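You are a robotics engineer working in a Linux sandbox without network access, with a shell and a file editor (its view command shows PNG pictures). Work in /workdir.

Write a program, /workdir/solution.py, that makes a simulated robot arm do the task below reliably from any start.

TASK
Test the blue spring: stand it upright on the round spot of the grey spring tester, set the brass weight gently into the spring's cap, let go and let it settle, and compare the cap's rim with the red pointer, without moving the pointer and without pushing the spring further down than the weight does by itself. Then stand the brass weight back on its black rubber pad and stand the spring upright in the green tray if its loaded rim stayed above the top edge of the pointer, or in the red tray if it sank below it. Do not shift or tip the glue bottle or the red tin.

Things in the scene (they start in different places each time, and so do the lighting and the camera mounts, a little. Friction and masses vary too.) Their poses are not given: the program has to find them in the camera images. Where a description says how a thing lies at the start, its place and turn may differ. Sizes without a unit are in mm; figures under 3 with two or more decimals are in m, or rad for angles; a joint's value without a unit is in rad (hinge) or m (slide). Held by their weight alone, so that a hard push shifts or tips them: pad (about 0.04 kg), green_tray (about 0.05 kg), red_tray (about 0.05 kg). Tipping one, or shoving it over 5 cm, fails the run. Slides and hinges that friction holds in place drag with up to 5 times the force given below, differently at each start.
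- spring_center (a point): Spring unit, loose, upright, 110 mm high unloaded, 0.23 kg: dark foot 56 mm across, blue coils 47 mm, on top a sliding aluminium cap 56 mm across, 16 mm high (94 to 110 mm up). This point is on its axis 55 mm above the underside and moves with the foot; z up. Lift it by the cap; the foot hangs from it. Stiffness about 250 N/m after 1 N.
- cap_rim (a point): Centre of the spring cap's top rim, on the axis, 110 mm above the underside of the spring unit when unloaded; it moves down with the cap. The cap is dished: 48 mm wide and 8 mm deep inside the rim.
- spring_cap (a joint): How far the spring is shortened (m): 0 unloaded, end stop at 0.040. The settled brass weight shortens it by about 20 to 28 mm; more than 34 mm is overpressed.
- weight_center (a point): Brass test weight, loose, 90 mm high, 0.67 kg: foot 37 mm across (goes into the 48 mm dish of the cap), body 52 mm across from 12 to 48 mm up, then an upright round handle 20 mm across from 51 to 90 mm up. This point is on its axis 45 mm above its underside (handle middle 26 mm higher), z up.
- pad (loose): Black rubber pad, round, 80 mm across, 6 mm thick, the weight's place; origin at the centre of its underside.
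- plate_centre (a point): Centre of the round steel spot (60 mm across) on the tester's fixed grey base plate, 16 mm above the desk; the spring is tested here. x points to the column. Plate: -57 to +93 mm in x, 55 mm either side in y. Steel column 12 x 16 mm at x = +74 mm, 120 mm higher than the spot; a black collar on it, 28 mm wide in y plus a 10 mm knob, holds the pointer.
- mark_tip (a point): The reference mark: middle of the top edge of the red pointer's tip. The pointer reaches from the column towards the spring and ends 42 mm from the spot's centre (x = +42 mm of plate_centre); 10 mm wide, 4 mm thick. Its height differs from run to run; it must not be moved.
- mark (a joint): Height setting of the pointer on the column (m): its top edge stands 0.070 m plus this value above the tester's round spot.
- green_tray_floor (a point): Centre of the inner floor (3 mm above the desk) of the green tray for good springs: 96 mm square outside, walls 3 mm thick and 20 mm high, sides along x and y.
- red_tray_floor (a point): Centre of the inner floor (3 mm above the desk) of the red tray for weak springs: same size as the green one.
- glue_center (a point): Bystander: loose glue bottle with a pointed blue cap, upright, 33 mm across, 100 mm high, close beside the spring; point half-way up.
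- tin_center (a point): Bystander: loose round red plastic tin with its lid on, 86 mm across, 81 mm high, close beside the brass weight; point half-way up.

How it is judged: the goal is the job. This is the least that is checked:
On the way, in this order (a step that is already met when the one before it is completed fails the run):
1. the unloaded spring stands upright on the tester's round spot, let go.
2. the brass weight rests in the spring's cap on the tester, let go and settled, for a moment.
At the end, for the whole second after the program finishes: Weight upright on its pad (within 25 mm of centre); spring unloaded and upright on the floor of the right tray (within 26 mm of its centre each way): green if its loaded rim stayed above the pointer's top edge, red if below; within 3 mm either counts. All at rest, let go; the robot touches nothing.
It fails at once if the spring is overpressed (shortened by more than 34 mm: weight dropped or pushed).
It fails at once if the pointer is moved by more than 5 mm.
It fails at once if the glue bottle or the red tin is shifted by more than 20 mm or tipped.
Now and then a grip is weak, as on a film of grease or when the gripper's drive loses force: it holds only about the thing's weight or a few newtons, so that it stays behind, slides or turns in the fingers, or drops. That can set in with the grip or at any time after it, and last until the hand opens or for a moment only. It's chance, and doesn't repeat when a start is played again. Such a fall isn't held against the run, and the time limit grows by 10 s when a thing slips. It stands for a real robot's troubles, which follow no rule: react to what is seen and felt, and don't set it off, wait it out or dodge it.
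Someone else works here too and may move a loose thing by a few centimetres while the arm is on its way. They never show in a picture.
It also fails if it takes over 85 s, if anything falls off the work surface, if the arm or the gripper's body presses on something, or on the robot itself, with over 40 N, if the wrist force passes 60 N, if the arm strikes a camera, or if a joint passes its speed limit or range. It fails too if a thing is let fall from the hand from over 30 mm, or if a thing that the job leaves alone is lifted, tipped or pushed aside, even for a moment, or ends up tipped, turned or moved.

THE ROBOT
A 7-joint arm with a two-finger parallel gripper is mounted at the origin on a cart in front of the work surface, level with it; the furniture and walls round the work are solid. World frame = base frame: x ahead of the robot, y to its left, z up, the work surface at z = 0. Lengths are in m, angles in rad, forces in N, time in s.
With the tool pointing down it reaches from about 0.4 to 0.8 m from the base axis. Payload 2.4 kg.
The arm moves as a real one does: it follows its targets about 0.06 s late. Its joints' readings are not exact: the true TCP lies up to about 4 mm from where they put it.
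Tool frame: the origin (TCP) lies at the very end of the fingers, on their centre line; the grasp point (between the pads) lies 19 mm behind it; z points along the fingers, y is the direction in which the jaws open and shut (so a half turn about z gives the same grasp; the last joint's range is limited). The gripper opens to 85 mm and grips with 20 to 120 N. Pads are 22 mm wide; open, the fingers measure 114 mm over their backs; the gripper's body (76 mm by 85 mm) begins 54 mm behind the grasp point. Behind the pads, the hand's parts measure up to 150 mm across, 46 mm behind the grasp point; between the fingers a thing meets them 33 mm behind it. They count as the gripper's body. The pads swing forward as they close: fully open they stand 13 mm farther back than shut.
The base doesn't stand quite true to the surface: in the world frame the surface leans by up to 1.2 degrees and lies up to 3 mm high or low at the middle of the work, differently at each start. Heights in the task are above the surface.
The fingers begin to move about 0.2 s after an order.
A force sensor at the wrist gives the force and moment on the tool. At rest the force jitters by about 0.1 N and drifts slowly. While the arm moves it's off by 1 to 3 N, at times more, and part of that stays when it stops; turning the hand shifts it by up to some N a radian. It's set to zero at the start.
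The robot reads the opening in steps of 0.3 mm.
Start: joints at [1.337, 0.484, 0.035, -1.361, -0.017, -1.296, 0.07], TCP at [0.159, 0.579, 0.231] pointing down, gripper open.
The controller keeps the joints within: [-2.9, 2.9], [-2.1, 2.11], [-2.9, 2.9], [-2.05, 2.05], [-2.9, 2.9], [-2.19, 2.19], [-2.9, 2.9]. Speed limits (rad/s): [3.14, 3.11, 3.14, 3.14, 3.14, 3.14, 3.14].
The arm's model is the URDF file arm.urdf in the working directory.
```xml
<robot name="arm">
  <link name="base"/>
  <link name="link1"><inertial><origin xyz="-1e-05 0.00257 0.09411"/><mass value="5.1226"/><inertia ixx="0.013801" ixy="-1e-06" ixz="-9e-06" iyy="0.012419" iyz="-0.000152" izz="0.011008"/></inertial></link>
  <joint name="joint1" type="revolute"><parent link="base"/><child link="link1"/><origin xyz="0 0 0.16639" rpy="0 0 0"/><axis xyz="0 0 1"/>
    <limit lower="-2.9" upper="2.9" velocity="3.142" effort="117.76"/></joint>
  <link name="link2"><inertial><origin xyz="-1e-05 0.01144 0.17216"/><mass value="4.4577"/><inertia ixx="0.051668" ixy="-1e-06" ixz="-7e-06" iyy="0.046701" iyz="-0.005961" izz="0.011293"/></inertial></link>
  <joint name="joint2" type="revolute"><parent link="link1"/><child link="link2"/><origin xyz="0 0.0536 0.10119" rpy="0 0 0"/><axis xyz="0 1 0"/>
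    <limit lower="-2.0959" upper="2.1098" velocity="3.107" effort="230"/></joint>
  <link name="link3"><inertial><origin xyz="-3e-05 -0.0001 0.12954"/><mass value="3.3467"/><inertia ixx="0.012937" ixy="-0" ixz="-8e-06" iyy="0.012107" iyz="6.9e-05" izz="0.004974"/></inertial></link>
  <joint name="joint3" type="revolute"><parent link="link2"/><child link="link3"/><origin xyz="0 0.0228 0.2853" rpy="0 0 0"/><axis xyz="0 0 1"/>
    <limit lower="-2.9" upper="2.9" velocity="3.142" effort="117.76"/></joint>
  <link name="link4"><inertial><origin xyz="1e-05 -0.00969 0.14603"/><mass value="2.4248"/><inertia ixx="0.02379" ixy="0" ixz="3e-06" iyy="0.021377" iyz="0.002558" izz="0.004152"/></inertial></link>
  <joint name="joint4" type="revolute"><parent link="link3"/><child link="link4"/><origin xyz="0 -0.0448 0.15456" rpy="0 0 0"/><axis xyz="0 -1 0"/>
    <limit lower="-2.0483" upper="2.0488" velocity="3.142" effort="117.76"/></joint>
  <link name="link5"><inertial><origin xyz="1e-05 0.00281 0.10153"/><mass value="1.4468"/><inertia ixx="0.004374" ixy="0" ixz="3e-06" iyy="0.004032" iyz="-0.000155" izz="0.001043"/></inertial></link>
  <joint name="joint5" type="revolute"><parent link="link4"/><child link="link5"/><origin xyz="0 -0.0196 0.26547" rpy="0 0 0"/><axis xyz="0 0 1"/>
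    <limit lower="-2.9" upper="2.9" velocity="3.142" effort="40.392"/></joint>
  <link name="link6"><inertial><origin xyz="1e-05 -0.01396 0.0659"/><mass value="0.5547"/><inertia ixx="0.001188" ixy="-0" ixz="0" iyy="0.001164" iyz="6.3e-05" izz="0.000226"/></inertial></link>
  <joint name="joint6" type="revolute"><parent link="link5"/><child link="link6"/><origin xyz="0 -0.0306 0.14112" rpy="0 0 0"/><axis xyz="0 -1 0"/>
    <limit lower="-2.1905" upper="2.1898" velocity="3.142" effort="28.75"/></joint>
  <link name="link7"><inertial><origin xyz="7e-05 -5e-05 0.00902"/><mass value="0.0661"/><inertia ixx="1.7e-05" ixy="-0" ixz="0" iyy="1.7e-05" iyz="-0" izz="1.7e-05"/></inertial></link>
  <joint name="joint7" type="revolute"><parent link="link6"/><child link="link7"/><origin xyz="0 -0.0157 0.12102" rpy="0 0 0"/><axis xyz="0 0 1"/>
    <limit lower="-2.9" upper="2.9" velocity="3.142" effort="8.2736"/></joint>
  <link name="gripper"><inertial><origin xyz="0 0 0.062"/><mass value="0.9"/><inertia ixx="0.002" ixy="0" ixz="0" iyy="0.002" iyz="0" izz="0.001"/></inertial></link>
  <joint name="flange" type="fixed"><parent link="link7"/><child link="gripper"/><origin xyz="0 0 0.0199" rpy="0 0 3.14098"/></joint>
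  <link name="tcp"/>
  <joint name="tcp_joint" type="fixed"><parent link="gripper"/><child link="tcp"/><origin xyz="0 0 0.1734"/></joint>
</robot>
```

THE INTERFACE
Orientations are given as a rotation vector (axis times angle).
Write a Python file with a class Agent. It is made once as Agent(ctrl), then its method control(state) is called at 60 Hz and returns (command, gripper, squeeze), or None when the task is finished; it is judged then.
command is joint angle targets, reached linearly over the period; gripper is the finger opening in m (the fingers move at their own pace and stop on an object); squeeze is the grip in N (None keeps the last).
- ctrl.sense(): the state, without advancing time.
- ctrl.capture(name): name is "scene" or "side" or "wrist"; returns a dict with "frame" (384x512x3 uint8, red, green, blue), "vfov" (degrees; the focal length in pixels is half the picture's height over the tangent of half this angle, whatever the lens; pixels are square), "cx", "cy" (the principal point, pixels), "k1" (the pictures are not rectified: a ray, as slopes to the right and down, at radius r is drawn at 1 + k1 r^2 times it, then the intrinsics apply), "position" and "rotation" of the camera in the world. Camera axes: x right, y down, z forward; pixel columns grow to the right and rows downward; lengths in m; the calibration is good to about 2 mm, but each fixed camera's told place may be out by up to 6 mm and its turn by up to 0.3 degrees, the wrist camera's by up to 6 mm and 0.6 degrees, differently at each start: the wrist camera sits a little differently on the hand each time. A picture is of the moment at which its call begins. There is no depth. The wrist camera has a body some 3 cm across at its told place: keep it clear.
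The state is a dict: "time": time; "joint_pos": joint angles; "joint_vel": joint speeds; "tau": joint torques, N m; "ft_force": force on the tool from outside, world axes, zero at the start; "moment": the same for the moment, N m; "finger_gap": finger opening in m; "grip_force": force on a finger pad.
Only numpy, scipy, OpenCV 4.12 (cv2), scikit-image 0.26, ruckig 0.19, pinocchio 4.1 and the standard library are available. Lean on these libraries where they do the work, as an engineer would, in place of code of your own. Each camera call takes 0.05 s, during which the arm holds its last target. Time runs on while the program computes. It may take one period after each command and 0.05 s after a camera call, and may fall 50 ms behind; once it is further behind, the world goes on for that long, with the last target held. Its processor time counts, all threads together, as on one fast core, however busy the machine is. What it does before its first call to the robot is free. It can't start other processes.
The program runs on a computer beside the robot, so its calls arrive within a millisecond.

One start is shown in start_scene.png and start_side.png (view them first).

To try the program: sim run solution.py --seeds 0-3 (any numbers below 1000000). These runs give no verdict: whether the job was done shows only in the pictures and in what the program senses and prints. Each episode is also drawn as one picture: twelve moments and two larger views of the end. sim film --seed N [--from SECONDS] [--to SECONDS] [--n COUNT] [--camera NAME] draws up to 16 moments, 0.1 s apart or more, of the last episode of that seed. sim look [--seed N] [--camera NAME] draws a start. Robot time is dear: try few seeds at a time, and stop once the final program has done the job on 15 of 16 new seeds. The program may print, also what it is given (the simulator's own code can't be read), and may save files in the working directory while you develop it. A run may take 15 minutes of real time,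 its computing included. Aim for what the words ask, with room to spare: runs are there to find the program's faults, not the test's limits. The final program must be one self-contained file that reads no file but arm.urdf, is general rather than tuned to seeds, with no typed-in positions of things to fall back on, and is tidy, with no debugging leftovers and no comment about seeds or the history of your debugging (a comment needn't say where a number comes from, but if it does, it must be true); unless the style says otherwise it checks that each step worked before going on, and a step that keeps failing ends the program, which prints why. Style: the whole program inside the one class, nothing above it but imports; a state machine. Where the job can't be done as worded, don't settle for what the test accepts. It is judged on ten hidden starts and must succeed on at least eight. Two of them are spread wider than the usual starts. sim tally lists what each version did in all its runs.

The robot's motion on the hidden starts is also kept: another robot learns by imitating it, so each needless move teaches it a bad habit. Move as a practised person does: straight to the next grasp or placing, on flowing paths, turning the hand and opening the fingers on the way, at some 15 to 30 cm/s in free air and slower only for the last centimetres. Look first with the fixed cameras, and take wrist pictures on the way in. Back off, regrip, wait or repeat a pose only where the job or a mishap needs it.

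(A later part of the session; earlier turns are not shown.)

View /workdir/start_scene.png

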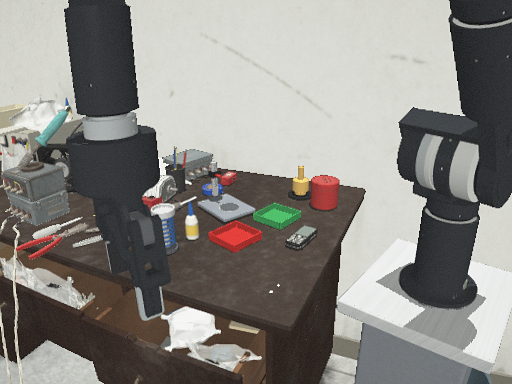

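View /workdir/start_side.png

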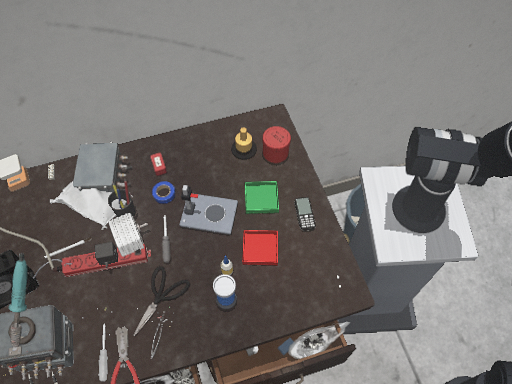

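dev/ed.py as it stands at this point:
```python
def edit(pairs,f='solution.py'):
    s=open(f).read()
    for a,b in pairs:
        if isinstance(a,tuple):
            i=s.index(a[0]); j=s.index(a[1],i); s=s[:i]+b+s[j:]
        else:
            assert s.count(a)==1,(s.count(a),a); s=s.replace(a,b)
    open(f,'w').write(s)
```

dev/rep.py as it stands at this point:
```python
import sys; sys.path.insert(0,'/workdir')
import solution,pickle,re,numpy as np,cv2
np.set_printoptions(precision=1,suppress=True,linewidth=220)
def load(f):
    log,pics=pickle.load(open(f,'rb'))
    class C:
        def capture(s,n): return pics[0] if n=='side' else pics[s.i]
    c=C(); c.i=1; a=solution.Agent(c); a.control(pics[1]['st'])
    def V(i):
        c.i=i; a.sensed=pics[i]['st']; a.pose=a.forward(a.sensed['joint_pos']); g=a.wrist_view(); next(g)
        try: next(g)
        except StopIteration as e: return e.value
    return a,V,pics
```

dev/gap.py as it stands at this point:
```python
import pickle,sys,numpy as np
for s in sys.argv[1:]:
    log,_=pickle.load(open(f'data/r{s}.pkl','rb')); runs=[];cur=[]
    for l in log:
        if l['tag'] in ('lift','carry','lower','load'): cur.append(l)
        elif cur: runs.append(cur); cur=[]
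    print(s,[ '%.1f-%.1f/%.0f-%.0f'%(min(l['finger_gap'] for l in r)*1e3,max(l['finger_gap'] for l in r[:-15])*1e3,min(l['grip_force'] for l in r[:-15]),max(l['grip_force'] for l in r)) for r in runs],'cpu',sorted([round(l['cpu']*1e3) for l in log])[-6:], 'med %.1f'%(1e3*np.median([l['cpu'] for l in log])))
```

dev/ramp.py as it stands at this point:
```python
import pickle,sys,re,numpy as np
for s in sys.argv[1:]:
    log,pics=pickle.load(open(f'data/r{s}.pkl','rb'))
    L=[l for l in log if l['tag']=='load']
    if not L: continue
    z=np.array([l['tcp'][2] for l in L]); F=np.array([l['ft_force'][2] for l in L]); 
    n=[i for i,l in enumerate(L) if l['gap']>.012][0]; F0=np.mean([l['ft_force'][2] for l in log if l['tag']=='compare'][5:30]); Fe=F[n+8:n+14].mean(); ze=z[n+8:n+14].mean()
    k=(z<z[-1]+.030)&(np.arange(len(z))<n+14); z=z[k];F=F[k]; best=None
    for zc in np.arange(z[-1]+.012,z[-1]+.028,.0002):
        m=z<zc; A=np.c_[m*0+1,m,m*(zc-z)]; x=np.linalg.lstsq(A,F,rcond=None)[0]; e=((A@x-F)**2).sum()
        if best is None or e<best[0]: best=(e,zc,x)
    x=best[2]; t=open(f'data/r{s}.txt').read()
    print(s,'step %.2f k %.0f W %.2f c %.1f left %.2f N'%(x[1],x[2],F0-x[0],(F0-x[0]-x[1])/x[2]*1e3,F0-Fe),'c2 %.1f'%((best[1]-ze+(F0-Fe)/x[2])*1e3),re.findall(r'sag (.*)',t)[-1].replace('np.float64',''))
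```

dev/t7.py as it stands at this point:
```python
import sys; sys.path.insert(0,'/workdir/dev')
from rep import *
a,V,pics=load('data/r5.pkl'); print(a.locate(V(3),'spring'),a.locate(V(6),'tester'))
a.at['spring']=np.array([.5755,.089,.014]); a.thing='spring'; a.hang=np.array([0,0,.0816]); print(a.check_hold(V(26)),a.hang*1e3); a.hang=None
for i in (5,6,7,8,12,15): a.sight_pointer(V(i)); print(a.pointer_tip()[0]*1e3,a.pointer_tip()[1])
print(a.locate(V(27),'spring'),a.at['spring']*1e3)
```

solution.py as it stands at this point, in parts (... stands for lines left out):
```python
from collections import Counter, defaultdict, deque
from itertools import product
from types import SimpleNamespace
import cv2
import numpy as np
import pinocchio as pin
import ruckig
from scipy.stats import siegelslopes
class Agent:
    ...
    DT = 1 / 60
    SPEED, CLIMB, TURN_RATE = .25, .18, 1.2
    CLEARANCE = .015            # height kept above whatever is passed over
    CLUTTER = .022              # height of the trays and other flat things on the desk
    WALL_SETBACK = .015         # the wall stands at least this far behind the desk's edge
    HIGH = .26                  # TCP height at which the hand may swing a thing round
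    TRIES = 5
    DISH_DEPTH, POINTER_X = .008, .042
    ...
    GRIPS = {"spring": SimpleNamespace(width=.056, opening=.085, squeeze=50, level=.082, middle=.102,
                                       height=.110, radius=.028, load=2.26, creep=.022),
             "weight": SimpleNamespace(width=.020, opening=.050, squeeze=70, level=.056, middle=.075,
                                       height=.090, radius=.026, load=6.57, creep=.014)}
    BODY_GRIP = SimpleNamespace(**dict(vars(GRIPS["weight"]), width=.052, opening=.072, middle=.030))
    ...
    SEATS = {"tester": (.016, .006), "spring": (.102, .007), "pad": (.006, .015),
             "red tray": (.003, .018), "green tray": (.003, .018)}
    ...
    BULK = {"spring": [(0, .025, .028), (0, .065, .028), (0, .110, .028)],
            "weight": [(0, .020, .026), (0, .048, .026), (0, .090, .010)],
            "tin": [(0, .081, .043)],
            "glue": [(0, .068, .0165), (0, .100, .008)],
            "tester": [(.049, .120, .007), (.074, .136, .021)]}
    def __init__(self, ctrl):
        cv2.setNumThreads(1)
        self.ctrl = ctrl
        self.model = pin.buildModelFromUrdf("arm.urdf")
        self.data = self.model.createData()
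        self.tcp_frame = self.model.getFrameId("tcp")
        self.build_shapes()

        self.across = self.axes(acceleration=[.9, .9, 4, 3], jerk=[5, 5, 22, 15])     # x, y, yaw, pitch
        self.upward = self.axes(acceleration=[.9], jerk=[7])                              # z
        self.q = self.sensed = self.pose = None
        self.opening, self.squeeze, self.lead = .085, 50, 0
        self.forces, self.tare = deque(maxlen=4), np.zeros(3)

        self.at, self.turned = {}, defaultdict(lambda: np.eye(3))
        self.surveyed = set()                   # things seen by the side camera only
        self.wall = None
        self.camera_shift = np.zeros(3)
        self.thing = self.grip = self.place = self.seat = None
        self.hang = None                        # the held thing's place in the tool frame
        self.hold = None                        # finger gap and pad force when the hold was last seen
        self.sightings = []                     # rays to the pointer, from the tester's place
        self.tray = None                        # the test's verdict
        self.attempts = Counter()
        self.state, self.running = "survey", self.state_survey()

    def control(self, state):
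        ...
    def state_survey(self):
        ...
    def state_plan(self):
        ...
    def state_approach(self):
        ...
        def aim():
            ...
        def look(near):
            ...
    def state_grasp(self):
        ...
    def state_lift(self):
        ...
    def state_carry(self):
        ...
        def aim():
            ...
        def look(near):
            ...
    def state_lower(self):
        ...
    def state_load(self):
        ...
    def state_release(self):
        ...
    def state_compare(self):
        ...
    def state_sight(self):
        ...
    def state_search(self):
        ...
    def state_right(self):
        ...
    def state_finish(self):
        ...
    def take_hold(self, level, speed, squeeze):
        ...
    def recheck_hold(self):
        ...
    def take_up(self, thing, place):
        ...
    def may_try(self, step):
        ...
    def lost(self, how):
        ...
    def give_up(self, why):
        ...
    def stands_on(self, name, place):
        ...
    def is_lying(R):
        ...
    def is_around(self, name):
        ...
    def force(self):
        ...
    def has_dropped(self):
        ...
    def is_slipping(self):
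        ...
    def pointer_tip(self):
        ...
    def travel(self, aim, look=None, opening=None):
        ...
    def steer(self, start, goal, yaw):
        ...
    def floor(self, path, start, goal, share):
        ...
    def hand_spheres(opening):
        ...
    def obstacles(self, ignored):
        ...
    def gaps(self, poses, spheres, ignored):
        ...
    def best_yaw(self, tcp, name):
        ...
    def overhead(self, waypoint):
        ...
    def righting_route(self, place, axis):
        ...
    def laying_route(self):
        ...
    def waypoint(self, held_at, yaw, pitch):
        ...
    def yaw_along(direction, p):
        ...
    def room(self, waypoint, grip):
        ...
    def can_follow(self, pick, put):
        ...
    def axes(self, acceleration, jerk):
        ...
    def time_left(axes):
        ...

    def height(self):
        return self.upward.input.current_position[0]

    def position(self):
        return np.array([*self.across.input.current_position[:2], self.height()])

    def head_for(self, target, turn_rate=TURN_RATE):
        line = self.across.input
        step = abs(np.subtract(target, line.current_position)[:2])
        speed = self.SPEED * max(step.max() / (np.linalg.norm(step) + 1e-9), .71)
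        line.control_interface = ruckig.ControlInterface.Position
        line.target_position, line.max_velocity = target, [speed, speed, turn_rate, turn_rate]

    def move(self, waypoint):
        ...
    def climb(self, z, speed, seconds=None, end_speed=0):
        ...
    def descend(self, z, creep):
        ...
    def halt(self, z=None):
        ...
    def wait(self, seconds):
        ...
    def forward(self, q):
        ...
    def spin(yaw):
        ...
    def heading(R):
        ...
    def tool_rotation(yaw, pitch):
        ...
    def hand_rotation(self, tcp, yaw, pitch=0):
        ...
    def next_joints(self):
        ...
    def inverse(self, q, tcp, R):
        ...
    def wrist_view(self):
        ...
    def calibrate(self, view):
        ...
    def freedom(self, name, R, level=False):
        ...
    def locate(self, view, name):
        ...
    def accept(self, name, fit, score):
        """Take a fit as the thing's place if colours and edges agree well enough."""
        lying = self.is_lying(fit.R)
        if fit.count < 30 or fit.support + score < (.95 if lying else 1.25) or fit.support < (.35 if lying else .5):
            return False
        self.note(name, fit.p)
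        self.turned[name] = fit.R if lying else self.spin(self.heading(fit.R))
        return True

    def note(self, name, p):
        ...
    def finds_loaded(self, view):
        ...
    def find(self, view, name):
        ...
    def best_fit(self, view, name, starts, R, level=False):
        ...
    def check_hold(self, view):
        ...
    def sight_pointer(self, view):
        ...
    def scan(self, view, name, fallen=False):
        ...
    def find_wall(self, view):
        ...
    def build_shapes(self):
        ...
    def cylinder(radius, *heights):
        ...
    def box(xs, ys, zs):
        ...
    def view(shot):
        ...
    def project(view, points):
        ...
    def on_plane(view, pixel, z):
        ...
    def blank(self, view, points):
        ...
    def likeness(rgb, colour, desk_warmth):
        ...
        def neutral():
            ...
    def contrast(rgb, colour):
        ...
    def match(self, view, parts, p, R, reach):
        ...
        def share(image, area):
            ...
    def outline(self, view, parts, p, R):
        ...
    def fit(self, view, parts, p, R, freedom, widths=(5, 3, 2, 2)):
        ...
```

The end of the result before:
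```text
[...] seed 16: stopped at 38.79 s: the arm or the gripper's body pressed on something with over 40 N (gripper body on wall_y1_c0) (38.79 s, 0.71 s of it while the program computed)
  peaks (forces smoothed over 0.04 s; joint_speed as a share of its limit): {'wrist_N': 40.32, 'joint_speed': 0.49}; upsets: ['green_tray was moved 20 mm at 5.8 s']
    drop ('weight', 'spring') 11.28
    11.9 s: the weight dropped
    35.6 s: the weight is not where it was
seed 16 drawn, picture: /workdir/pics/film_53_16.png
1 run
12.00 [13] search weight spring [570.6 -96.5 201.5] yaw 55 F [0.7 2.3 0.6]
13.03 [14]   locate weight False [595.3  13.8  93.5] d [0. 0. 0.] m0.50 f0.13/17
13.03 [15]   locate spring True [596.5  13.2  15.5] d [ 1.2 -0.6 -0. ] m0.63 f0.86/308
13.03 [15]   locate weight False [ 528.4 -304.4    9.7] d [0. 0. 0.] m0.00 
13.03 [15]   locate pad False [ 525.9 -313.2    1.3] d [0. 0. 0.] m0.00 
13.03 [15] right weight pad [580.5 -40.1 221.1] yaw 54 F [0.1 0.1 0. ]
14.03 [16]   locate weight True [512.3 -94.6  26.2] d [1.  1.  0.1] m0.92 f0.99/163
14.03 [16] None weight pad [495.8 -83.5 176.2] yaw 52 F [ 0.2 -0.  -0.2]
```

```bash
cd /workdir && sim film --seed 16 --from 14 --to 38.7 --n 16 --camera side
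```

```text
picture: /workdir/pics/part_1_16.png
```

View /workdir/pics/part_1_16.png

View /workdir/pics/film_53_16.png

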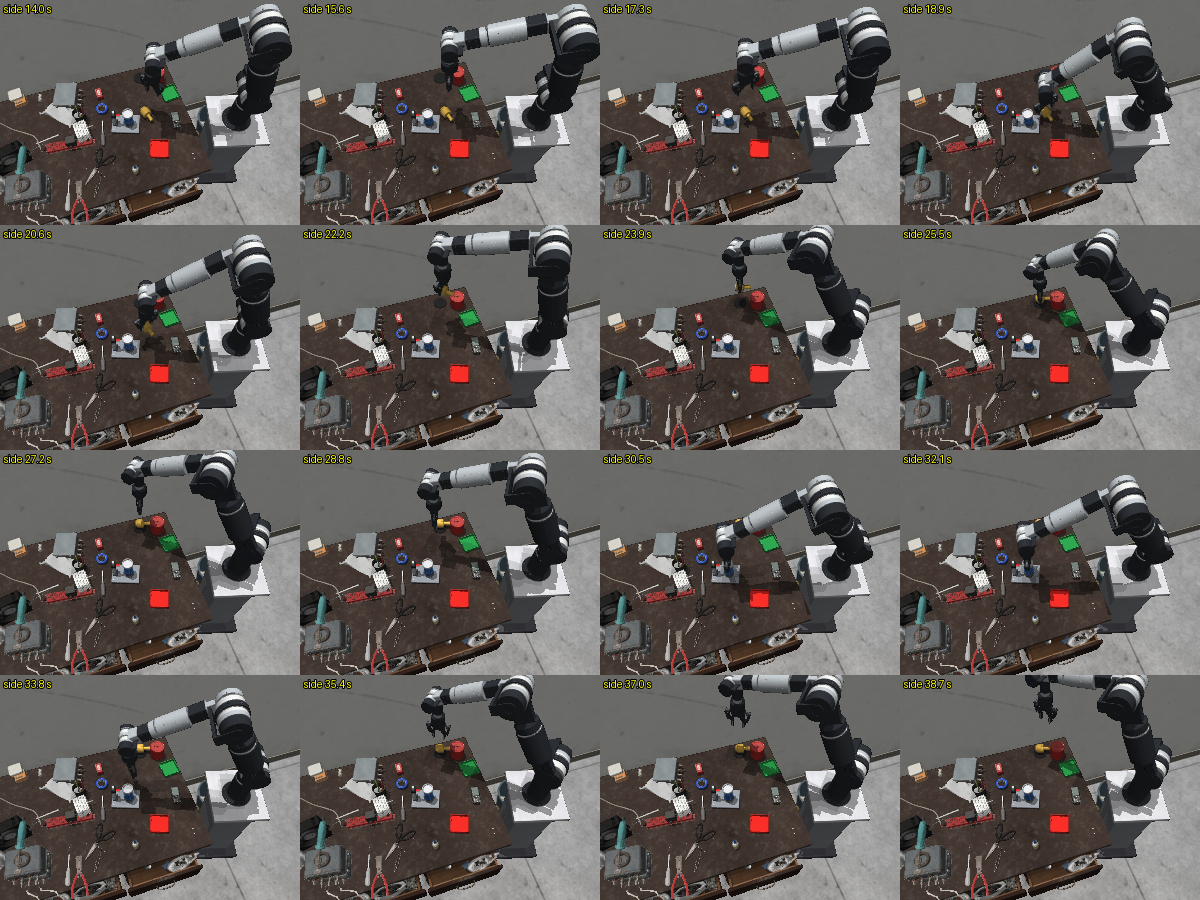

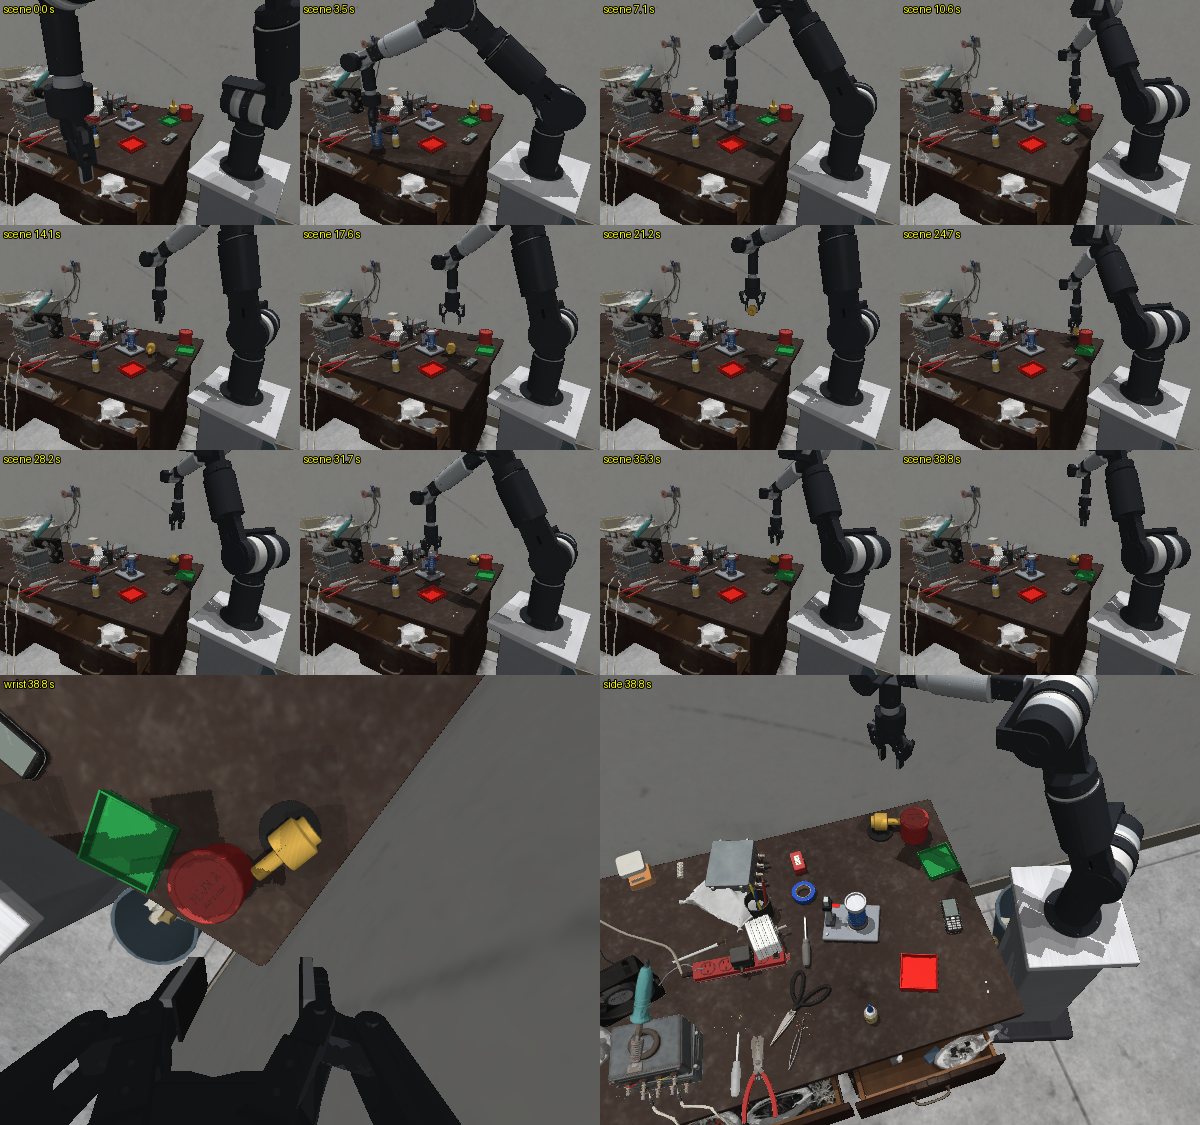

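```bash
cd /workdir && sed -n '262,412p' solution.py; sed -n '556,640p' solution.py; grep -n "def find\b" -A9 solution.py; grep -hoE "locate [a-z ]+ True.* f[0-9.]+/" data/r*.txt | sed -E 's/locate ([a-z ]+) True.* m([0-9.]+) f([0-9.]+)\//\1 \3 \2/' | awk '$1=="weight"' | sort -k2 -n | head -8
```

```text

    def state_release(self):
        """Open the hand and see where the thing stands."""
        name, grip = self.thing, self.grip
        self.at[name], self.hang = self.pose.act(self.hang), None
        self.opening = grip.opening
        for _ in range(round(1 / self.DT)):
            yield
            if self.sensed["finger_gap"] > grip.width + .020:
                break
        self.tare += self.force()
        if self.is_lying(self.turned[name]):
            self.turned[name] = np.eye(3)
            return "search"
        view = yield from self.wrist_view()
        if not self.locate(view, name):
            return self.lost("is not where it was set down")
        if self.tray is None and self.stands_on(name, "tester"):
            self.sight_pointer(view)
        return "plan"

    def state_compare(self):
        """With the weight let go and settled, measure the rim against the pointer."""
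        if not self.may_try("compare"):
            return self.give_up("cannot read the loaded rim")
        self.take_up("weight", "pad")
        if not self.is_around("weight"):
            p = self.at["weight"]
            yield from self.travel(lambda: (p + [0, 0, .11], self.best_yaw(p + [0, 0, .056], "weight")))
        before = self.at["weight"].copy()
        yield from self.wait(.8)
        view = yield from self.wrist_view()
        if not self.locate(view, "weight"):
            return self.lost("is not in the cap")
        self.sight_pointer(view)
        tip, doubt = self.pointer_tip()
        pointer = tip[2] - self.SEATS["tester"][0]
        rim = self.at["weight"][2] + self.DISH_DEPTH - self.at["spring"][2]     # the weight stands on the dish's floor
        sag = self.GRIPS["spring"].height - rim
        if np.linalg.norm(self.at["weight"] - before) > .002:
            return "compare"
        if not .016 < sag < .033:
            print("the weight is not seated in the cap")
            self.place = "spring"
            return "approach"
        if doubt > max(.001, abs(rim - pointer) / 4):
            return "sight"
        self.tray = "green tray" if rim > pointer else "red tray"
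        print(f"spring shortened by {sag * 1e3:.1f} mm, rim {(rim - pointer) * 1e3:+.1f} mm from the pointer: {self.tray}")
        return "plan"

    def state_sight(self):
        """Look at the pointer from two sides, when the pictures taken in passing were not enough."""
        R = self.turned["tester"]
        for side in (1, -1):
            goal = self.at["tester"] + R @ [-.03, .07 * side, .21], self.heading(R)
            yield from self.travel(lambda: goal)
            self.sight_pointer((yield from self.wrist_view()))
        return "compare"

    def state_search(self):
        """Let go, rise, and look for spring and weight, upright or fallen, with wrist and side cameras."""
        self.halt()
        self.hang, self.opening = None, self.grip.opening
        yield from self.wait(.45)
        x, y, yaw, pitch = self.across.input.current_position
        lookout = self.HIGH if abs(pitch) > .01 else .22
        yield from self.move([x, y, lookout, yaw, pitch])
        missing = ["spring", "weight"]
        for shift in ([0, 0], [-.08, 0], [-.08, -.15 * np.sign(y)]):
            yield from self.move([x + shift[0], y + shift[1], lookout, yaw, 0])
            yield from self.wait(.2)
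            wrist = yield from self.wrist_view()
            if self.finds_loaded(wrist):
                return "plan"
            side = self.view(self.ctrl.capture("side"))
            missing = [name for name in missing
                       if not (self.locate(wrist, name) or self.find(wrist, name) or self.find(side, name))]
            if not missing:
                self.locate(wrist, "pad")
                return "plan"
        return self.give_up(f"cannot find the {missing[0]}")

    def state_right(self):
        """Pick a fallen thing up with the hand aslant and turn it upright on the way to its place."""
        name, grip = self.thing, self.grip
        self.opening = grip.opening
        centre = self.at[name] + self.turned[name][:, 2] * grip.height / 2
        yaw = self.best_yaw(centre + [0, 0, .15], name)
        yield from self.travel(lambda: (centre + self.spin(yaw) @ [-.04, 0, .15], yaw))
        yield from self.wait(.3)
        if not self.locate((yield from self.wrist_view()), name):
            return self.lost("is not where it fell")
        self.seat = self.at[self.place] + [0, 0, self.SEATS[self.place][0]]
        route = self.righting_route(self.at[name], self.turned[name][:, 2])
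        if route is None and name == "weight":
            route = self.laying_route()
        if route is None:
            return self.give_up(f"the fallen {name} lies where the hand cannot right it")
        (pick, put), self.opening = route, self.grip.opening
        yield from self.move(self.overhead(pick))
        yield from self.move(pick + [0, 0, .045, 0, 0])
        if not (yield from self.take_hold(pick[2], .04, 120)):
            return self.lost("was missed")
        put[:3] = self.seat - self.hand_rotation(put[:3], *put[3:]) @ self.hang
        for waypoint in (self.overhead(pick), self.overhead(put), put + [0, 0, .03, 0, 0]):
            yield from self.move(waypoint)
            if self.has_dropped():
                return self.lost("dropped")
        return "lower"

    def state_finish(self):
        """Draw the open hand up, clear of the spring."""
        self.climb(max(self.height(), self.at["spring"][2] + self.GRIPS["spring"].height + .02), self.CLIMB)
        while self.time_left(self.upward) > self.DT:
            yield
        return None

    def take_hold(self, level, speed, squeeze):
        """Go down to `level` and close the fingers; False if blocked or closed on the wrong width."""
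        grip = self.grip
        self.climb(level, speed)
        self.squeeze = squeeze
        while (seconds := self.time_left(self.upward)) > self.DT:
            if np.linalg.norm(self.force()) > 8:
                self.halt(self.pose.translation[2] + .002)
                if self.height() > level + .010:
                    return False
                break
            if seconds < .22:
                self.opening = grip.width - .012
            yield
        self.opening = grip.width - .012
        for _ in range(round(1.2 / self.DT)):
            yield
            if self.sensed["grip_force"] > 10 or self.sensed["finger_gap"] < grip.width - .008:
                break
        yield from self.wait(.05)
        self.hang = self.pose.actInv(self.at[self.thing]) * [1, 0, 1]
        self.hold = self.sensed["finger_gap"], self.sensed["grip_force"]
        return abs(self.sensed["finger_gap"] - grip.width) < .004

    def recheck_hold(self):
        """After a slip, see where the thing hangs now; if that is unclear, take it to be at the fingertips."""
        if not self.check_hold((yield from self.wrist_view())):
            self.hang[2] = self.grip.height - .010
        self.hold = self.sensed["finger_gap"], self.sensed["grip_force"]

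    def take_up(self, thing, place):
        self.thing, self.grip, self.place = thing, self.GRIPS[thing], place

        normal, distance = self.wall
        return gaps, things[:, 2] + (z + radius)[:, None], distance - centres @ normal - radius

    def best_yaw(self, tcp, name):
        """The yaw at which the open hand has room at `tcp` for little turning, now and later at the tester."""
        now = self.across.input.current_position[2]
        yaws = np.arctan2(tcp[1], tcp[0]) + np.linspace(-2.5, 2.5, 101)
        poses = np.c_[np.tile(tcp[:2], (len(yaws), 1)), yaws]
        gaps, heights, wall = self.gaps(poses, self.hand_spheres(self.GRIPS[name].opening), name)
        room = np.where(heights > tcp[2] - .005, gaps, 1).min((1, 2))
        cost = np.maximum(.025 - room, 0) ** 2 * 2e4 + np.maximum(.035 - wall.min(1), 0) ** 2 * 2e4
        cost += abs(yaws - now) + .5 * (yaws - self.heading(self.turned["tester"])) ** 2
        return yaws[np.argmin(cost)]

    def overhead(self, waypoint):
        return np.r_[waypoint[:2], self.HIGH, waypoint[3:]]

    def righting_route(self, place, axis):
        """Waypoints (x, y, z, yaw, pitch) to pick up the thing lying so and to stand it on its seat, or None."""
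        grip = self.GRIPS[self.thing]
        held_at = place + axis * grip.middle
        routes = []
        for slant, sense in product(np.radians([45, 30, 55, 15, 0]), (1, -1)):
            pick = self.waypoint(held_at, self.yaw_along(-sense * axis, held_at), sense * slant)
            pitch = sense * (slant + np.arcsin(axis[2]) - np.pi / 2)
            for yaw in np.arctan2(self.seat[1], self.seat[0]) + np.linspace(-2.6, 2.6, 14):
                put = self.waypoint(self.seat + [0, 0, grip.middle], yaw, pitch)
                room = min(self.room(pick, grip), self.room(put, grip))
                if room > 0:
                    routes.append((abs(slant - np.pi / 4) + .1 * abs(yaw - pick[3]) - 50 * min(room, .015), pick, put))
        routes.sort(key=lambda route: route[0])
        return next(((pick, put) for _, pick, put in routes if self.can_follow(pick, put)), None)

    def laying_route(self):
        """Waypoints to take the fallen weight by its body and lay it on its seat so that it can be righted."""
        grip, axis = self.BODY_GRIP, self.turned["weight"][:, 2]
        body, bed = self.at["weight"] + axis * grip.middle, self.seat + [0, 0, grip.radius]
        for turn, sense in product(sorted(np.linspace(-3, 3, 13), key=abs), (1, -1)):
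            pick = self.waypoint(body, self.yaw_along(sense * axis, body), 0)
            put, laid = self.waypoint(bed, pick[3] + turn, 0), self.spin(turn) @ axis
            if (min(self.room(pick, grip), self.room(put, grip)) > 0 and self.can_follow(pick, put)
                    and self.righting_route(bed - laid * grip.middle, laid)):
                self.grip, self.seat = grip, bed - laid * grip.middle
                return pick, put
        return None

    def waypoint(self, held_at, yaw, pitch):
        return np.r_[held_at + self.tool_rotation(yaw, pitch)[:, 2] * .013, yaw, pitch]

    @staticmethod
    def yaw_along(direction, p):
        """The direction's yaw, within half a turn of the arm's bearing at p."""
        bearing = np.arctan2(p[1], p[0])
        return bearing + (np.arctan2(direction[1], direction[0]) - bearing + np.pi) % (2 * np.pi) - np.pi

    def room(self, waypoint, grip):
        """Least gap from the slanted hand and wrist, on their way down to a waypoint, to anything else."""
        spheres = np.vstack([self.hand_spheres(grip.opening),
                             (0, 0, -.170, .042), (0, 0, -.240, .042), (0, 0, -.314, .065)])
        centres, radius = waypoint[:3] + spheres[:, :3] @ self.tool_rotation(*waypoint[3:]).T, spheres[:, 3]
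        things = self.obstacles(self.thing)
        beside = np.linalg.norm(centres[:, None, :2] - things[:, :2], axis=-1) - things[:, 3]
        above = centres[:, 2:] - things[:, 2]
        normal, distance = self.wall
        return min((np.hypot(np.maximum(beside, 0), np.maximum(above, 0)) - radius[:, None]).min(),
                   (distance - centres[:, :2] @ normal - radius).min(),
                   (centres[:, 2] - radius - self.at["tester"][2] - .012)[2:].min())

    def can_follow(self, pick, put):
        """Whether the arm gets from here by way of pick to put smoothly and well inside its joint limits."""
        q, up, over = self.q, self.overhead(pick), self.overhead(put)
        here = np.r_[self.position(), self.across.input.current_position[2:]]
        waypoints = [here, up, pick, up, over, put, over, over * [1, 1, 1, 1, 0]]
        for a, b in zip(waypoints, waypoints[1:]):
            for w in np.linspace(a, b, int(np.linalg.norm((b - a) * [1, 1, 1, .2, .2]) / .02) + 2):
                previous, q = q, self.inverse(q, w[:3], self.tool_rotation(*w[3:]))
                if abs(q - previous).max() > .2 or np.any(abs(q) > self.model.upperPositionLimit - .05) or abs(q[3]) < .4:
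                    return False
        return True

    # ------------------------------------------------------------------ motion

    def axes(self, acceleration, jerk):
        n = len(jerk)
        limits = ruckig.InputParameter(n)
830:    def find(self, view, name):
831-        """Look for a thing anywhere in the picture; spring and weight may have fallen over."""
832-        hits = self.scan(view, name, fallen=name in self.GRIPS)
833-        hits = [self.match(view, self.shapes[name], p, R, .015) + (R,) for _, p, R in hits[:4]]
834-        fit, score = max(((self.best_fit(view, name, [p], R), score) for score, p, R in hits),
835-                         key=lambda pair: pair[0].support + pair[1])
836-        return self.accept(name, fit, score)
837-
838-    def best_fit(self, view, name, starts, R, level=False):
839-        """Fit from each starting place in turn, until nearly the whole outline finds its edge."""
weight 0.78 0.94
weight 0.80 0.95
weight 0.81 0.91
weight 0.82 0.93
weight 0.82 0.93
weight 0.86 0.59
weight 0.88 0.85
weight 0.88 0.91
```

```bash
cd /workdir && python - <<'E'
import sys,re; sys.path.insert(0,'dev')
from ed import edit
edit([
("""        if self.is_lying(self.turned[name]):
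            self.turned[name] = np.eye(3)
            return "search"
""","""        if self.is_lying(self.turned[name]):
            R = self.pose.rotation @ self.slant
            self.turned[name] = R if self.is_lying(R) else np.eye(3)
            return "search"
"""),
("""        self.hang = None                        # the held thing's place in the tool frame
""","""        self.hang = self.slant = None           # the held thing's place and rotation in the tool frame
"""),
("""        self.hang = self.pose.actInv(self.at[self.thing]) * [1, 0, 1]
""","""        self.hang = self.pose.actInv(self.at[self.thing]) * [1, 0, 1]
        self.slant = self.pose.rotation.T @ self.turned[self.thing]
"""),
(("        for shift in ([0, 0], [-.08, 0]","        return self.give_up(f\"cannot find the {missing[0]}\")"),'''        for back, inward in ((0, 0), (.08, .04), (.08, .15)):
            yield from self.move([x - back, y - inward * np.sign(y), lookout, yaw, 0])
            yield from self.wait(.2)
            wrist = yield from self.wrist_view()
            if self.finds_loaded(wrist):
                return "plan"
            side = self.view(self.ctrl.capture("side"))
            missing = [name for name in missing
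                       if not (self.find(wrist, name) or self.locate(wrist, name) or self.find(side, name))]
            if not missing:
                for name in ("spring", "weight", "pad", "tin"):
                    self.locate(wrist, name)
                return "plan"
'''),
("""        centre = self.at[name] + self.turned[name][:, 2] * grip.height / 2
        yaw = self.best_yaw(centre + [0, 0, .15], name)
        yield from self.travel(lambda: (centre + self.spin(yaw) @ [-.04, 0, .15], yaw))
""","""        above = self.at[name] + self.turned[name][:, 2] * grip.height / 2 + [0, 0, .17]
        yield from self.travel(lambda: (above, self.best_yaw(above, name)))
"""),
("""        yield from self.move(self.overhead(pick))
        yield from self.move(pick + [0, 0, .045, 0, 0])
""","""        for waypoint in self.swing(self.here(), pick) + [pick + [0, 0, .045, 0, 0]]:
            yield from self.move(waypoint)
"""),
("for waypoint in (self.overhead(pick), self.overhead(put), put + [0, 0, .03, 0, 0]):","for waypoint in self.swing(pick, put) + [put + [0, 0, .03, 0, 0]]:"),
("""        cost += abs(yaws - now)""","""        if np.linalg.norm(tcp[:2] - self.position()[:2]) < .1:      # the turning itself must clear the wall
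            passed = (yaws - now) * (yaws - yaws[:, None]) <= 0
            cost += 100 * (passed & (wall.min(1) < 0)).sum(1)
        cost += abs(yaws - now)"""),
("""    def overhead(self, waypoint):
        return np.r_[waypoint[:2], self.HIGH, waypoint[3:]]
""",'''    def swing(self, start, end):
        """Waypoints from above `start` to above `end`, doing the turning high up and away from the wall."""
        normal, distance = self.wall
        path = [np.r_[w[:2], self.HIGH, w[3:]] for w in (start, end)]
        aside = [w - np.r_[normal, 0, 0, 0] * max(w[:2] @ normal + .18 - distance, 0) for w in path]
        return [path[0], *aside, path[1]]
'''),
("if self.can_follow(pick, put)), None)","if self.can_follow(pick, put, grip)), None)"),
(("        for turn, sense in product(sorted(","    def waypoint("),'''
        def handle_room(turn):
            laid = self.spin(turn) @ axis
            return self.room(self.waypoint(bed + laid * .045, self.yaw_along(-laid, bed), np.pi / 4), grip)

        turns = sorted(np.linspace(-3, 3, 13), key=lambda turn: .005 * abs(turn) - min(handle_room(turn), .03))
        for turn, sense in product(turns, (1, -1)):
            pick = self.waypoint(body, self.yaw_along(sense * axis, body), 0)
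            put, laid = self.waypoint(bed, pick[3] + turn, 0), self.spin(turn) @ axis
            if self.can_follow(pick, put, grip) and self.righting_route(bed - laid * grip.middle, laid):
                self.grip, self.seat = grip, bed - laid * grip.middle
                return pick, put
        return None

'''),
(("    def can_follow(self","    # ------------------------------------------------------------------ motion"),'''    def can_follow(self, pick, put, grip):
        """Whether the arm gets by way of pick to put with room, smoothly and well inside its joint limits."""
        q, limit, here = self.q, self.model.upperPositionLimit - .05, self.here()
        way_in, way_over = self.swing(here, pick), self.swing(pick, put)
        waypoints = [here, *way_in, pick, *way_over, put, way_over[-1], way_over[-1] * [1, 1, 1, 1, 0]]
        for a, b in zip(waypoints, waypoints[1:]):
            for w in np.linspace(a, b, int(np.linalg.norm((b - a) * [1, 1, 1, .2, .2]) / .02) + 2)[1:]:
                previous, q = q, self.inverse(q, w[:3], self.tool_rotation(*w[3:]))
                if abs(q - previous).max() > .2 or np.any(abs(q) > limit) or abs(q[3]) < .4 or self.room(w, grip) < 0:
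                    return False
        return True

'''),
("""    def head_for(self""","""    def here(self):
        return np.r_[self.position(), self.across.input.current_position[2:]]

    def head_for(self"""),
("""        return self.accept(name, fit, score)

    def best_fit""","""        unmoved = np.linalg.norm(fit.p - self.at[name]) < .025 and fit.R[:, 2] @ self.turned[name][:, 2] > .95
        if unmoved:         # the place known from close by is the better one
            fit.p, fit.R = self.at[name], self.turned[name]
        return self.accept(name, fit, score)

    def best_fit"""),
("""        if fit.count < 30 or fit.support + score < (.95 if lying else 1.25) or fit.support < (.35 if lying else .5):
""","""        least_support = .65 if name == "weight" else .35 if lying else .5
        if fit.count < 30 or fit.support < least_support or fit.support + score < (.95 if lying else 1.25):
"""),
])
E
cat > dev/log.py <<'E'
import sys; sys.path.insert(0,'/workdir')
import solution, pickle, time, traceback, numpy as np
np.set_printoptions(precision=1,suppress=True,linewidth=200)
class Spy:
    def __init__(s,c,a): s.c=c; s.a=a
    def sense(s): return s.c.sense()
    def capture(s,n):
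        r=s.c.capture(n); p=dict(r,name=n,tag=str(s.a.state),st=s.a.sensed); s.a.pics.append(p); s.a.put('p',p); return r
class Agent(solution.Agent):
    def __init__(s,c):
        s.pics=[];s.last=None; f='data/r_%d'%(time.time_ns()%10**9); s.f=open(f+'.raw','wb',buffering=0); print('LOG',f); super().__init__(Spy(c,s))
    def put(s,k,v): s.f.write(pickle.dumps((k,v)))
    def say(s,*a): s.put('t','%.2f [%d] '%(s.sensed['time'],len(s.pics)-1)+' '.join(map(str,a)))
    def locate(s,v,n,*a,**k):
        p=s.at[n].copy(); r=super().locate(v,n,*a,**k); s.say('  locate',n,r,s.at[n]*1e3,'d',(s.at[n]-p)*1e3,s.lm,s.lf); return r
    def find(s,v,n): r=super().find(v,n); s.say('  find',n,r,s.at[n]*1e3,s.turned[n][:,2],s.lf); return r
    def match(s,*a): r=super().match(*a); s.lm='m%.2f'%r[0]; s.lf=''; return r
    def fit(s,*a): r=super().fit(*a); s.lf='f%.2f/%d'%(r.support,r.count); return r
    def best_fit(s,*a): r=super().best_fit(*a); s.lf='f%.2f/%d'%(r.support,r.count); return r
    def move(s,w): s.say('  move',np.array(w)*[1e3,1e3,1e3,57.3,57.3]); return super().move(w)
    def check_hold(s,v): r=super().check_hold(v); s.say('  hold',r,s.hang*1e3,s.lf); return r
    def sight_pointer(s,v):
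        n=len(s.sightings); super().sight_pointer(v); o,d=s.pointer_tip(); s.say('  sight',len(s.sightings)>n,o*1e3,'%.2f'%(d*1e3),s.lm,s.lf)
    def tamper(s,out): return out
    def control(s,st):
        t0=time.process_time()
        try: out=super().control(st)
        except Exception: print(traceback.format_exc()); out=None
        if s.state!=s.last: s.last=s.state; s.say(s.state,s.thing,s.place,s.pose.translation*1e3,'yaw %.0f'%np.degrees(s.across.input.current_position[2]),'F',s.force())
        s.put('l',dict(st,tag=str(s.state),cmd=np.r_[s.position(),s.across.input.current_position[2]],tcp=s.pose.translation.copy(),gap=s.opening,cpu=time.process_time()-t0))
        return out and s.tamper(out)
E
cat > dev/run.sh <<'E'
#!/bin/bash
sim run ${2:-dev/log.py} --seeds $1 > data/out.txt
python - <<'P'
import re,os,pickle
s=None
for l in open('data/out.txt'):
    m=re.match(r'seed (\d+):',l)
    if m: s=m[1]
    m=re.search(r'LOG (\S+)',l)
    if m:
        d={'p':[],'l':[],'t':[]}; f=open(m[1]+'.raw','rb')
        try:
            while True: k,v=pickle.load(f); d[k].append(v)
        except Exception: pass
        pickle.dump((d['l'],d['p']),open(f'data/r{s}.pkl','wb')); open(f'data/r{s}.txt','w').write('\n'.join(d['t'])+'\n'); os.remove(m[1]+'.raw')
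    elif 'printed:' not in l: print(l,end='')
P
E
cat > dev/t12.py <<'E'
import sys,time; sys.path.insert(0,'/workdir/dev')
from rep import *
D=[1e3,1e3,1e3,57.3,57.3]
for s,sp in ((14,(.5997,.0344,.0135)),(16,(.5965,.0132,.0155))):
    a,V,pics=load(f'data/r{s}.pkl'); k=[i for i,p in enumerate(pics) if p['tag']=='search'][:2]
    w=V(k[0]); a.locate(w,'tester'); a.at['spring']=np.array(sp); a.find(w,'weight'); a.locate(w,'pad'); a.locate(V(len(pics)-1),'weight')
    a.take_up('weight','pad'); a.seat=a.at['pad']+[0,0,.006]; a.q=np.array(a.sensed['joint_pos']); a.across.input.current_position=[*a.pose.translation[:2],a.heading(a.pose.rotation),0]; a.upward.input.current_position=[a.pose.translation[2]]
    t=time.process_time(); print(s,a.wall,'direct',a.righting_route(a.at['weight'],a.turned['weight'][:,2])); r=a.laying_route(); print(r and [x*D for x in r],a.seat*1e3,time.process_time()-t)
E
python dev/t12.py
```

```text
14 (array([ 0.3, -1. ]), np.float64(0.5160670679548769)) direct None
None [624.5 303.7   3.3] 8.417071135999999
16 (array([ 0.3, -1. ]), np.float64(0.5186356074188757)) direct None
[array([518.6, -65.4,  12.8,  77.7,   0. ]), array([ 526.7, -313.2,   18. ,   49. ,    0. ])] [ 507.  -335.9   30.7] 0.2236970980000006
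```

```bash
cd /workdir && cat >> dev/t12.py <<'E'
    if s==14:
        def cf(pick,put,grip):
            q, limit, here = a.q, a.model.upperPositionLimit - .05, a.here()
            wi, wo = a.swing(here, pick), a.swing(pick, put)
            W = [here, *wi, pick, *wo, put, wo[-1], wo[-1] * [1, 1, 1, 1, 0]]
            for n,(x,y) in enumerate(zip(W,W[1:])):
                for w in np.linspace(x,y,int(np.linalg.norm((y-x)*[1,1,1,.2,.2])/.02)+2)[1:]:
                    p,q=q,a.inverse(q,w[:3],a.tool_rotation(*w[3:]))
                    why=[abs(q-p).max()>.2,np.any(abs(q)>limit),abs(q[3])<.4,a.room(w,grip)<0]
                    if any(why): out.append((grip.width,n,np.argmax(why),pick*D,put*D,q,a.room(w,grip)*1e3)); return False
            return True
        out=[]; a.can_follow=cf; a.laying_route(); print(len(out))
        for o in out[:30]: print(*o)
E
python dev/t12.py | cut -c1-200
```

```text
14 (array([ 0.3, -1. ]), np.float64(0.5160670679548769)) direct None
None [624.5 303.7   3.3] 8.203903371
590
0.02 2 0 [636.5 337.4  19.9  70.4 -45. ] [631.8 309.3  69.2  37.4  45.2] [ 0.5  1.1  0.2 -0.4 -0.4 -2.2 -0.5] 179.8103604907894
0.02 2 0 [636.5 337.4  19.9  70.4 -45. ] [633.4 306.   69.2  14.5  45.2] [ 0.5  1.1  0.2 -0.4 -0.4 -2.2 -0.5] 179.8103604907894
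0.02 2 0 [636.5 337.4  19.9  70.4 -45. ] [618.6 310.9  69.2 129.1  45.2] [ 0.5  1.1  0.2 -0.4 -0.4 -2.2 -0.5] 179.8103604907894
0.02 2 0 [ 636.5  337.4   19.9 -109.6   45. ] [619.1 311.2  69.2 -54.3 -45.2] [ 0.8  1.2 -0.3 -0.3 -0.3 -2.1  2.1] 181.38085352202626
0.02 2 0 [ 636.5  337.4   19.9 -109.6   45. ] [616.6 308.5  69.2 -31.4 -45.2] [ 0.8  1.2 -0.3 -0.3 -0.3 -2.1  2.1] 181.38085352202626
0.02 2 0 [636.5 337.4  19.9  70.4 -45. ] [633.6 302.4  69.2  -8.4  45.2] [ 0.5  1.1  0.2 -0.4 -0.4 -2.2 -0.5] 179.8103604907894
0.02 2 0 [636.5 337.4  19.9  70.4 -45. ] [616.3 308.   69.2 152.   45.2] [ 0.5  1.1  0.2 -0.4 -0.4 -2.2 -0.5] 179.8103604907894
0.02 2 0 [ 636.5  337.4   19.9 -109.6   45. ] [ 626.1  312.8   69.2 -100.1  -45.2] [ 0.8  1.2 -0.3 -0.3 -0.3 -2.1  2.1] 181.38085352202626
0.02 2 0 [636.5 337.4  19.9  70.4 -45. ] [629.  311.7  69.2  60.3  45.2] [ 0.5  1.1  0.2 -0.4 -0.4 -2.2 -0.5] 179.8103604907894
0.02 2 0 [636.5 337.4  19.9  70.4 -45. ] [625.5 312.9  69.2  83.2  45.2] [ 0.5  1.1  0.2 -0.4 -0.4 -2.2 -0.5] 179.8103604907894
0.02 2 0 [ 636.5  337.4   19.9 -109.6   45. ] [ 629.5  311.5   69.2 -123.   -45.2] [ 0.8  1.2 -0.3 -0.3 -0.3 -2.1  2.1] 181.38085352202626
0.02 2 0 [ 636.5  337.4   19.9 -109.6   45. ] [615.3 305.1  69.2  -8.4 -45.2] [ 0.8  1.2 -0.3 -0.3 -0.3 -2.1  2.1] 181.38085352202626
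0.02 2 0 [636.5 337.4  19.9  70.4 -45. ] [615.3 304.5  69.2 174.9  45.2] [ 0.5  1.1  0.2 -0.4 -0.4 -2.2 -0.5] 179.8103604907894
0.02 2 0 [ 636.   336.1   21.7 -109.6   55. ] [ 625.8  311.1   67.7 -100.1  -35.2] [ 0.8  1.2 -0.3 -0.4 -0.4 -2.   2. ] 178.92857679601025
0.02 2 0 [ 636.   336.1   21.7 -109.6   55. ] [ 628.5  310.    67.7 -123.   -35.2] [ 0.8  1.2 -0.3 -0.4 -0.4 -2.   2. ] 178.92857679601025
0.02 2 0 [ 636.5  337.4   19.9 -109.6   45. ] [615.5 301.4  69.2  14.5 -45.2] [ 0.8  1.2 -0.3 -0.3 -0.3 -2.1  2.1] 181.38085352202626
0.02 2 0 [ 636.5  337.4   19.9 -109.6   45. ] [622.4 312.7  69.2 -77.2 -45.2] [ 0.8  1.2 -0.3 -0.3 -0.3 -2.1  2.1] 181.38085352202626
0.02 2 0 [636.5 337.4  19.9  70.4 -45. ] [621.9 312.6  69.2 106.2  45.2] [ 0.5  1.1  0.2 -0.4 -0.4 -2.2 -0.5] 179.8103604907894
0.02 2 0 [ 636.5  337.4   19.9 -109.6   45. ] [617.1 298.1  69.2  37.4 -45.2] [ 0.8  1.2 -0.3 -0.3 -0.3 -2.1  2.1] 181.38085352202626
0.02 2 0 [ 636.5  337.4   19.9 -109.6   45. ] [619.9 295.7  69.2  60.3 -45.2] [ 0.8  1.2 -0.3 -0.3 -0.3 -2.1  2.1] 181.38085352202626
0.02 2 0 [636.5 337.4  19.9  70.4 -45. ] [ 622.8  294.6   69.2 -100.1   45.2] [ 0.5  1.1  0.2 -0.4 -0.4 -2.2 -0.5] 179.8103604907894
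0.02 2 0 [ 636.   336.1   21.7 -109.6   55. ] [620.1 309.8  67.7 -54.3 -35.2] [ 0.8  1.2 -0.3 -0.4 -0.4 -2.   2. ] 178.92857679601025
0.02 2 0 [636.5 337.4  19.9  70.4 -45. ] [632.3 298.9  69.2 -31.4  45.2] [ 0.5  1.1  0.2 -0.4 -0.4 -2.2 -0.5] 179.8103604907894
0.02 2 0 [ 636.   336.1   21.7 -109.6   55. ] [618.  307.6  67.7 -31.4 -35.2] [ 0.8  1.2 -0.3 -0.4 -0.4 -2.   2. ] 178.92857679601025
0.02 2 0 [636.5 337.4  19.9  70.4 -45. ] [ 619.4  296.    69.2 -123.    45.2] [ 0.5  1.1  0.2 -0.4 -0.4 -2.2 -0.5] 179.8103604907894
0.02 2 0 [ 636.5  337.4   19.9 -109.6   45. ] [623.4 294.5  69.2  83.2 -45.2] [ 0.8  1.2 -0.3 -0.3 -0.3 -2.1  2.1] 181.38085352202626
0.02 2 0 [636.5 337.4  19.9  70.4 -45. ] [629.8 296.2  69.2 -54.3  45.2] [ 0.5  1.1  0.2 -0.4 -0.4 -2.2 -0.5] 179.8103604907894
0.02 2 0 [ 636.   336.1   21.7 -109.6   55. ] [617.  304.8  67.7  -8.4 -35.2] [ 0.8  1.2 -0.3 -0.4 -0.4 -2.   2. ] 178.92857679601025
0.02 2 0 [637.4 340.   17.9  70.4 -30. ] [617.3 312.5  71.9 129.1  60.2] [ 0.6  1.3  0.4  0.1 -0.7 -2.3 -0.7] 184.8503272609631
0.02 2 2 [ 637.4  340.    17.9 -109.6   30. ] [617.9 312.9  71.9 -54.3 -60.2] [ 0.7  1.1 -0.2 -0.3 -0.2 -2.   2.2] 184.49999137300017
16 (array([ 0.3, -1. ]), np.float64(0.5186356074188757)) direct None
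[array([518.6, -65.4,  12.8,  77.7,   0. ]), array([ 526.7, -313.2,   18. ,   49. ,    0. ])] [ 507.  -335.9   30.7] 0.2974148759999977
```

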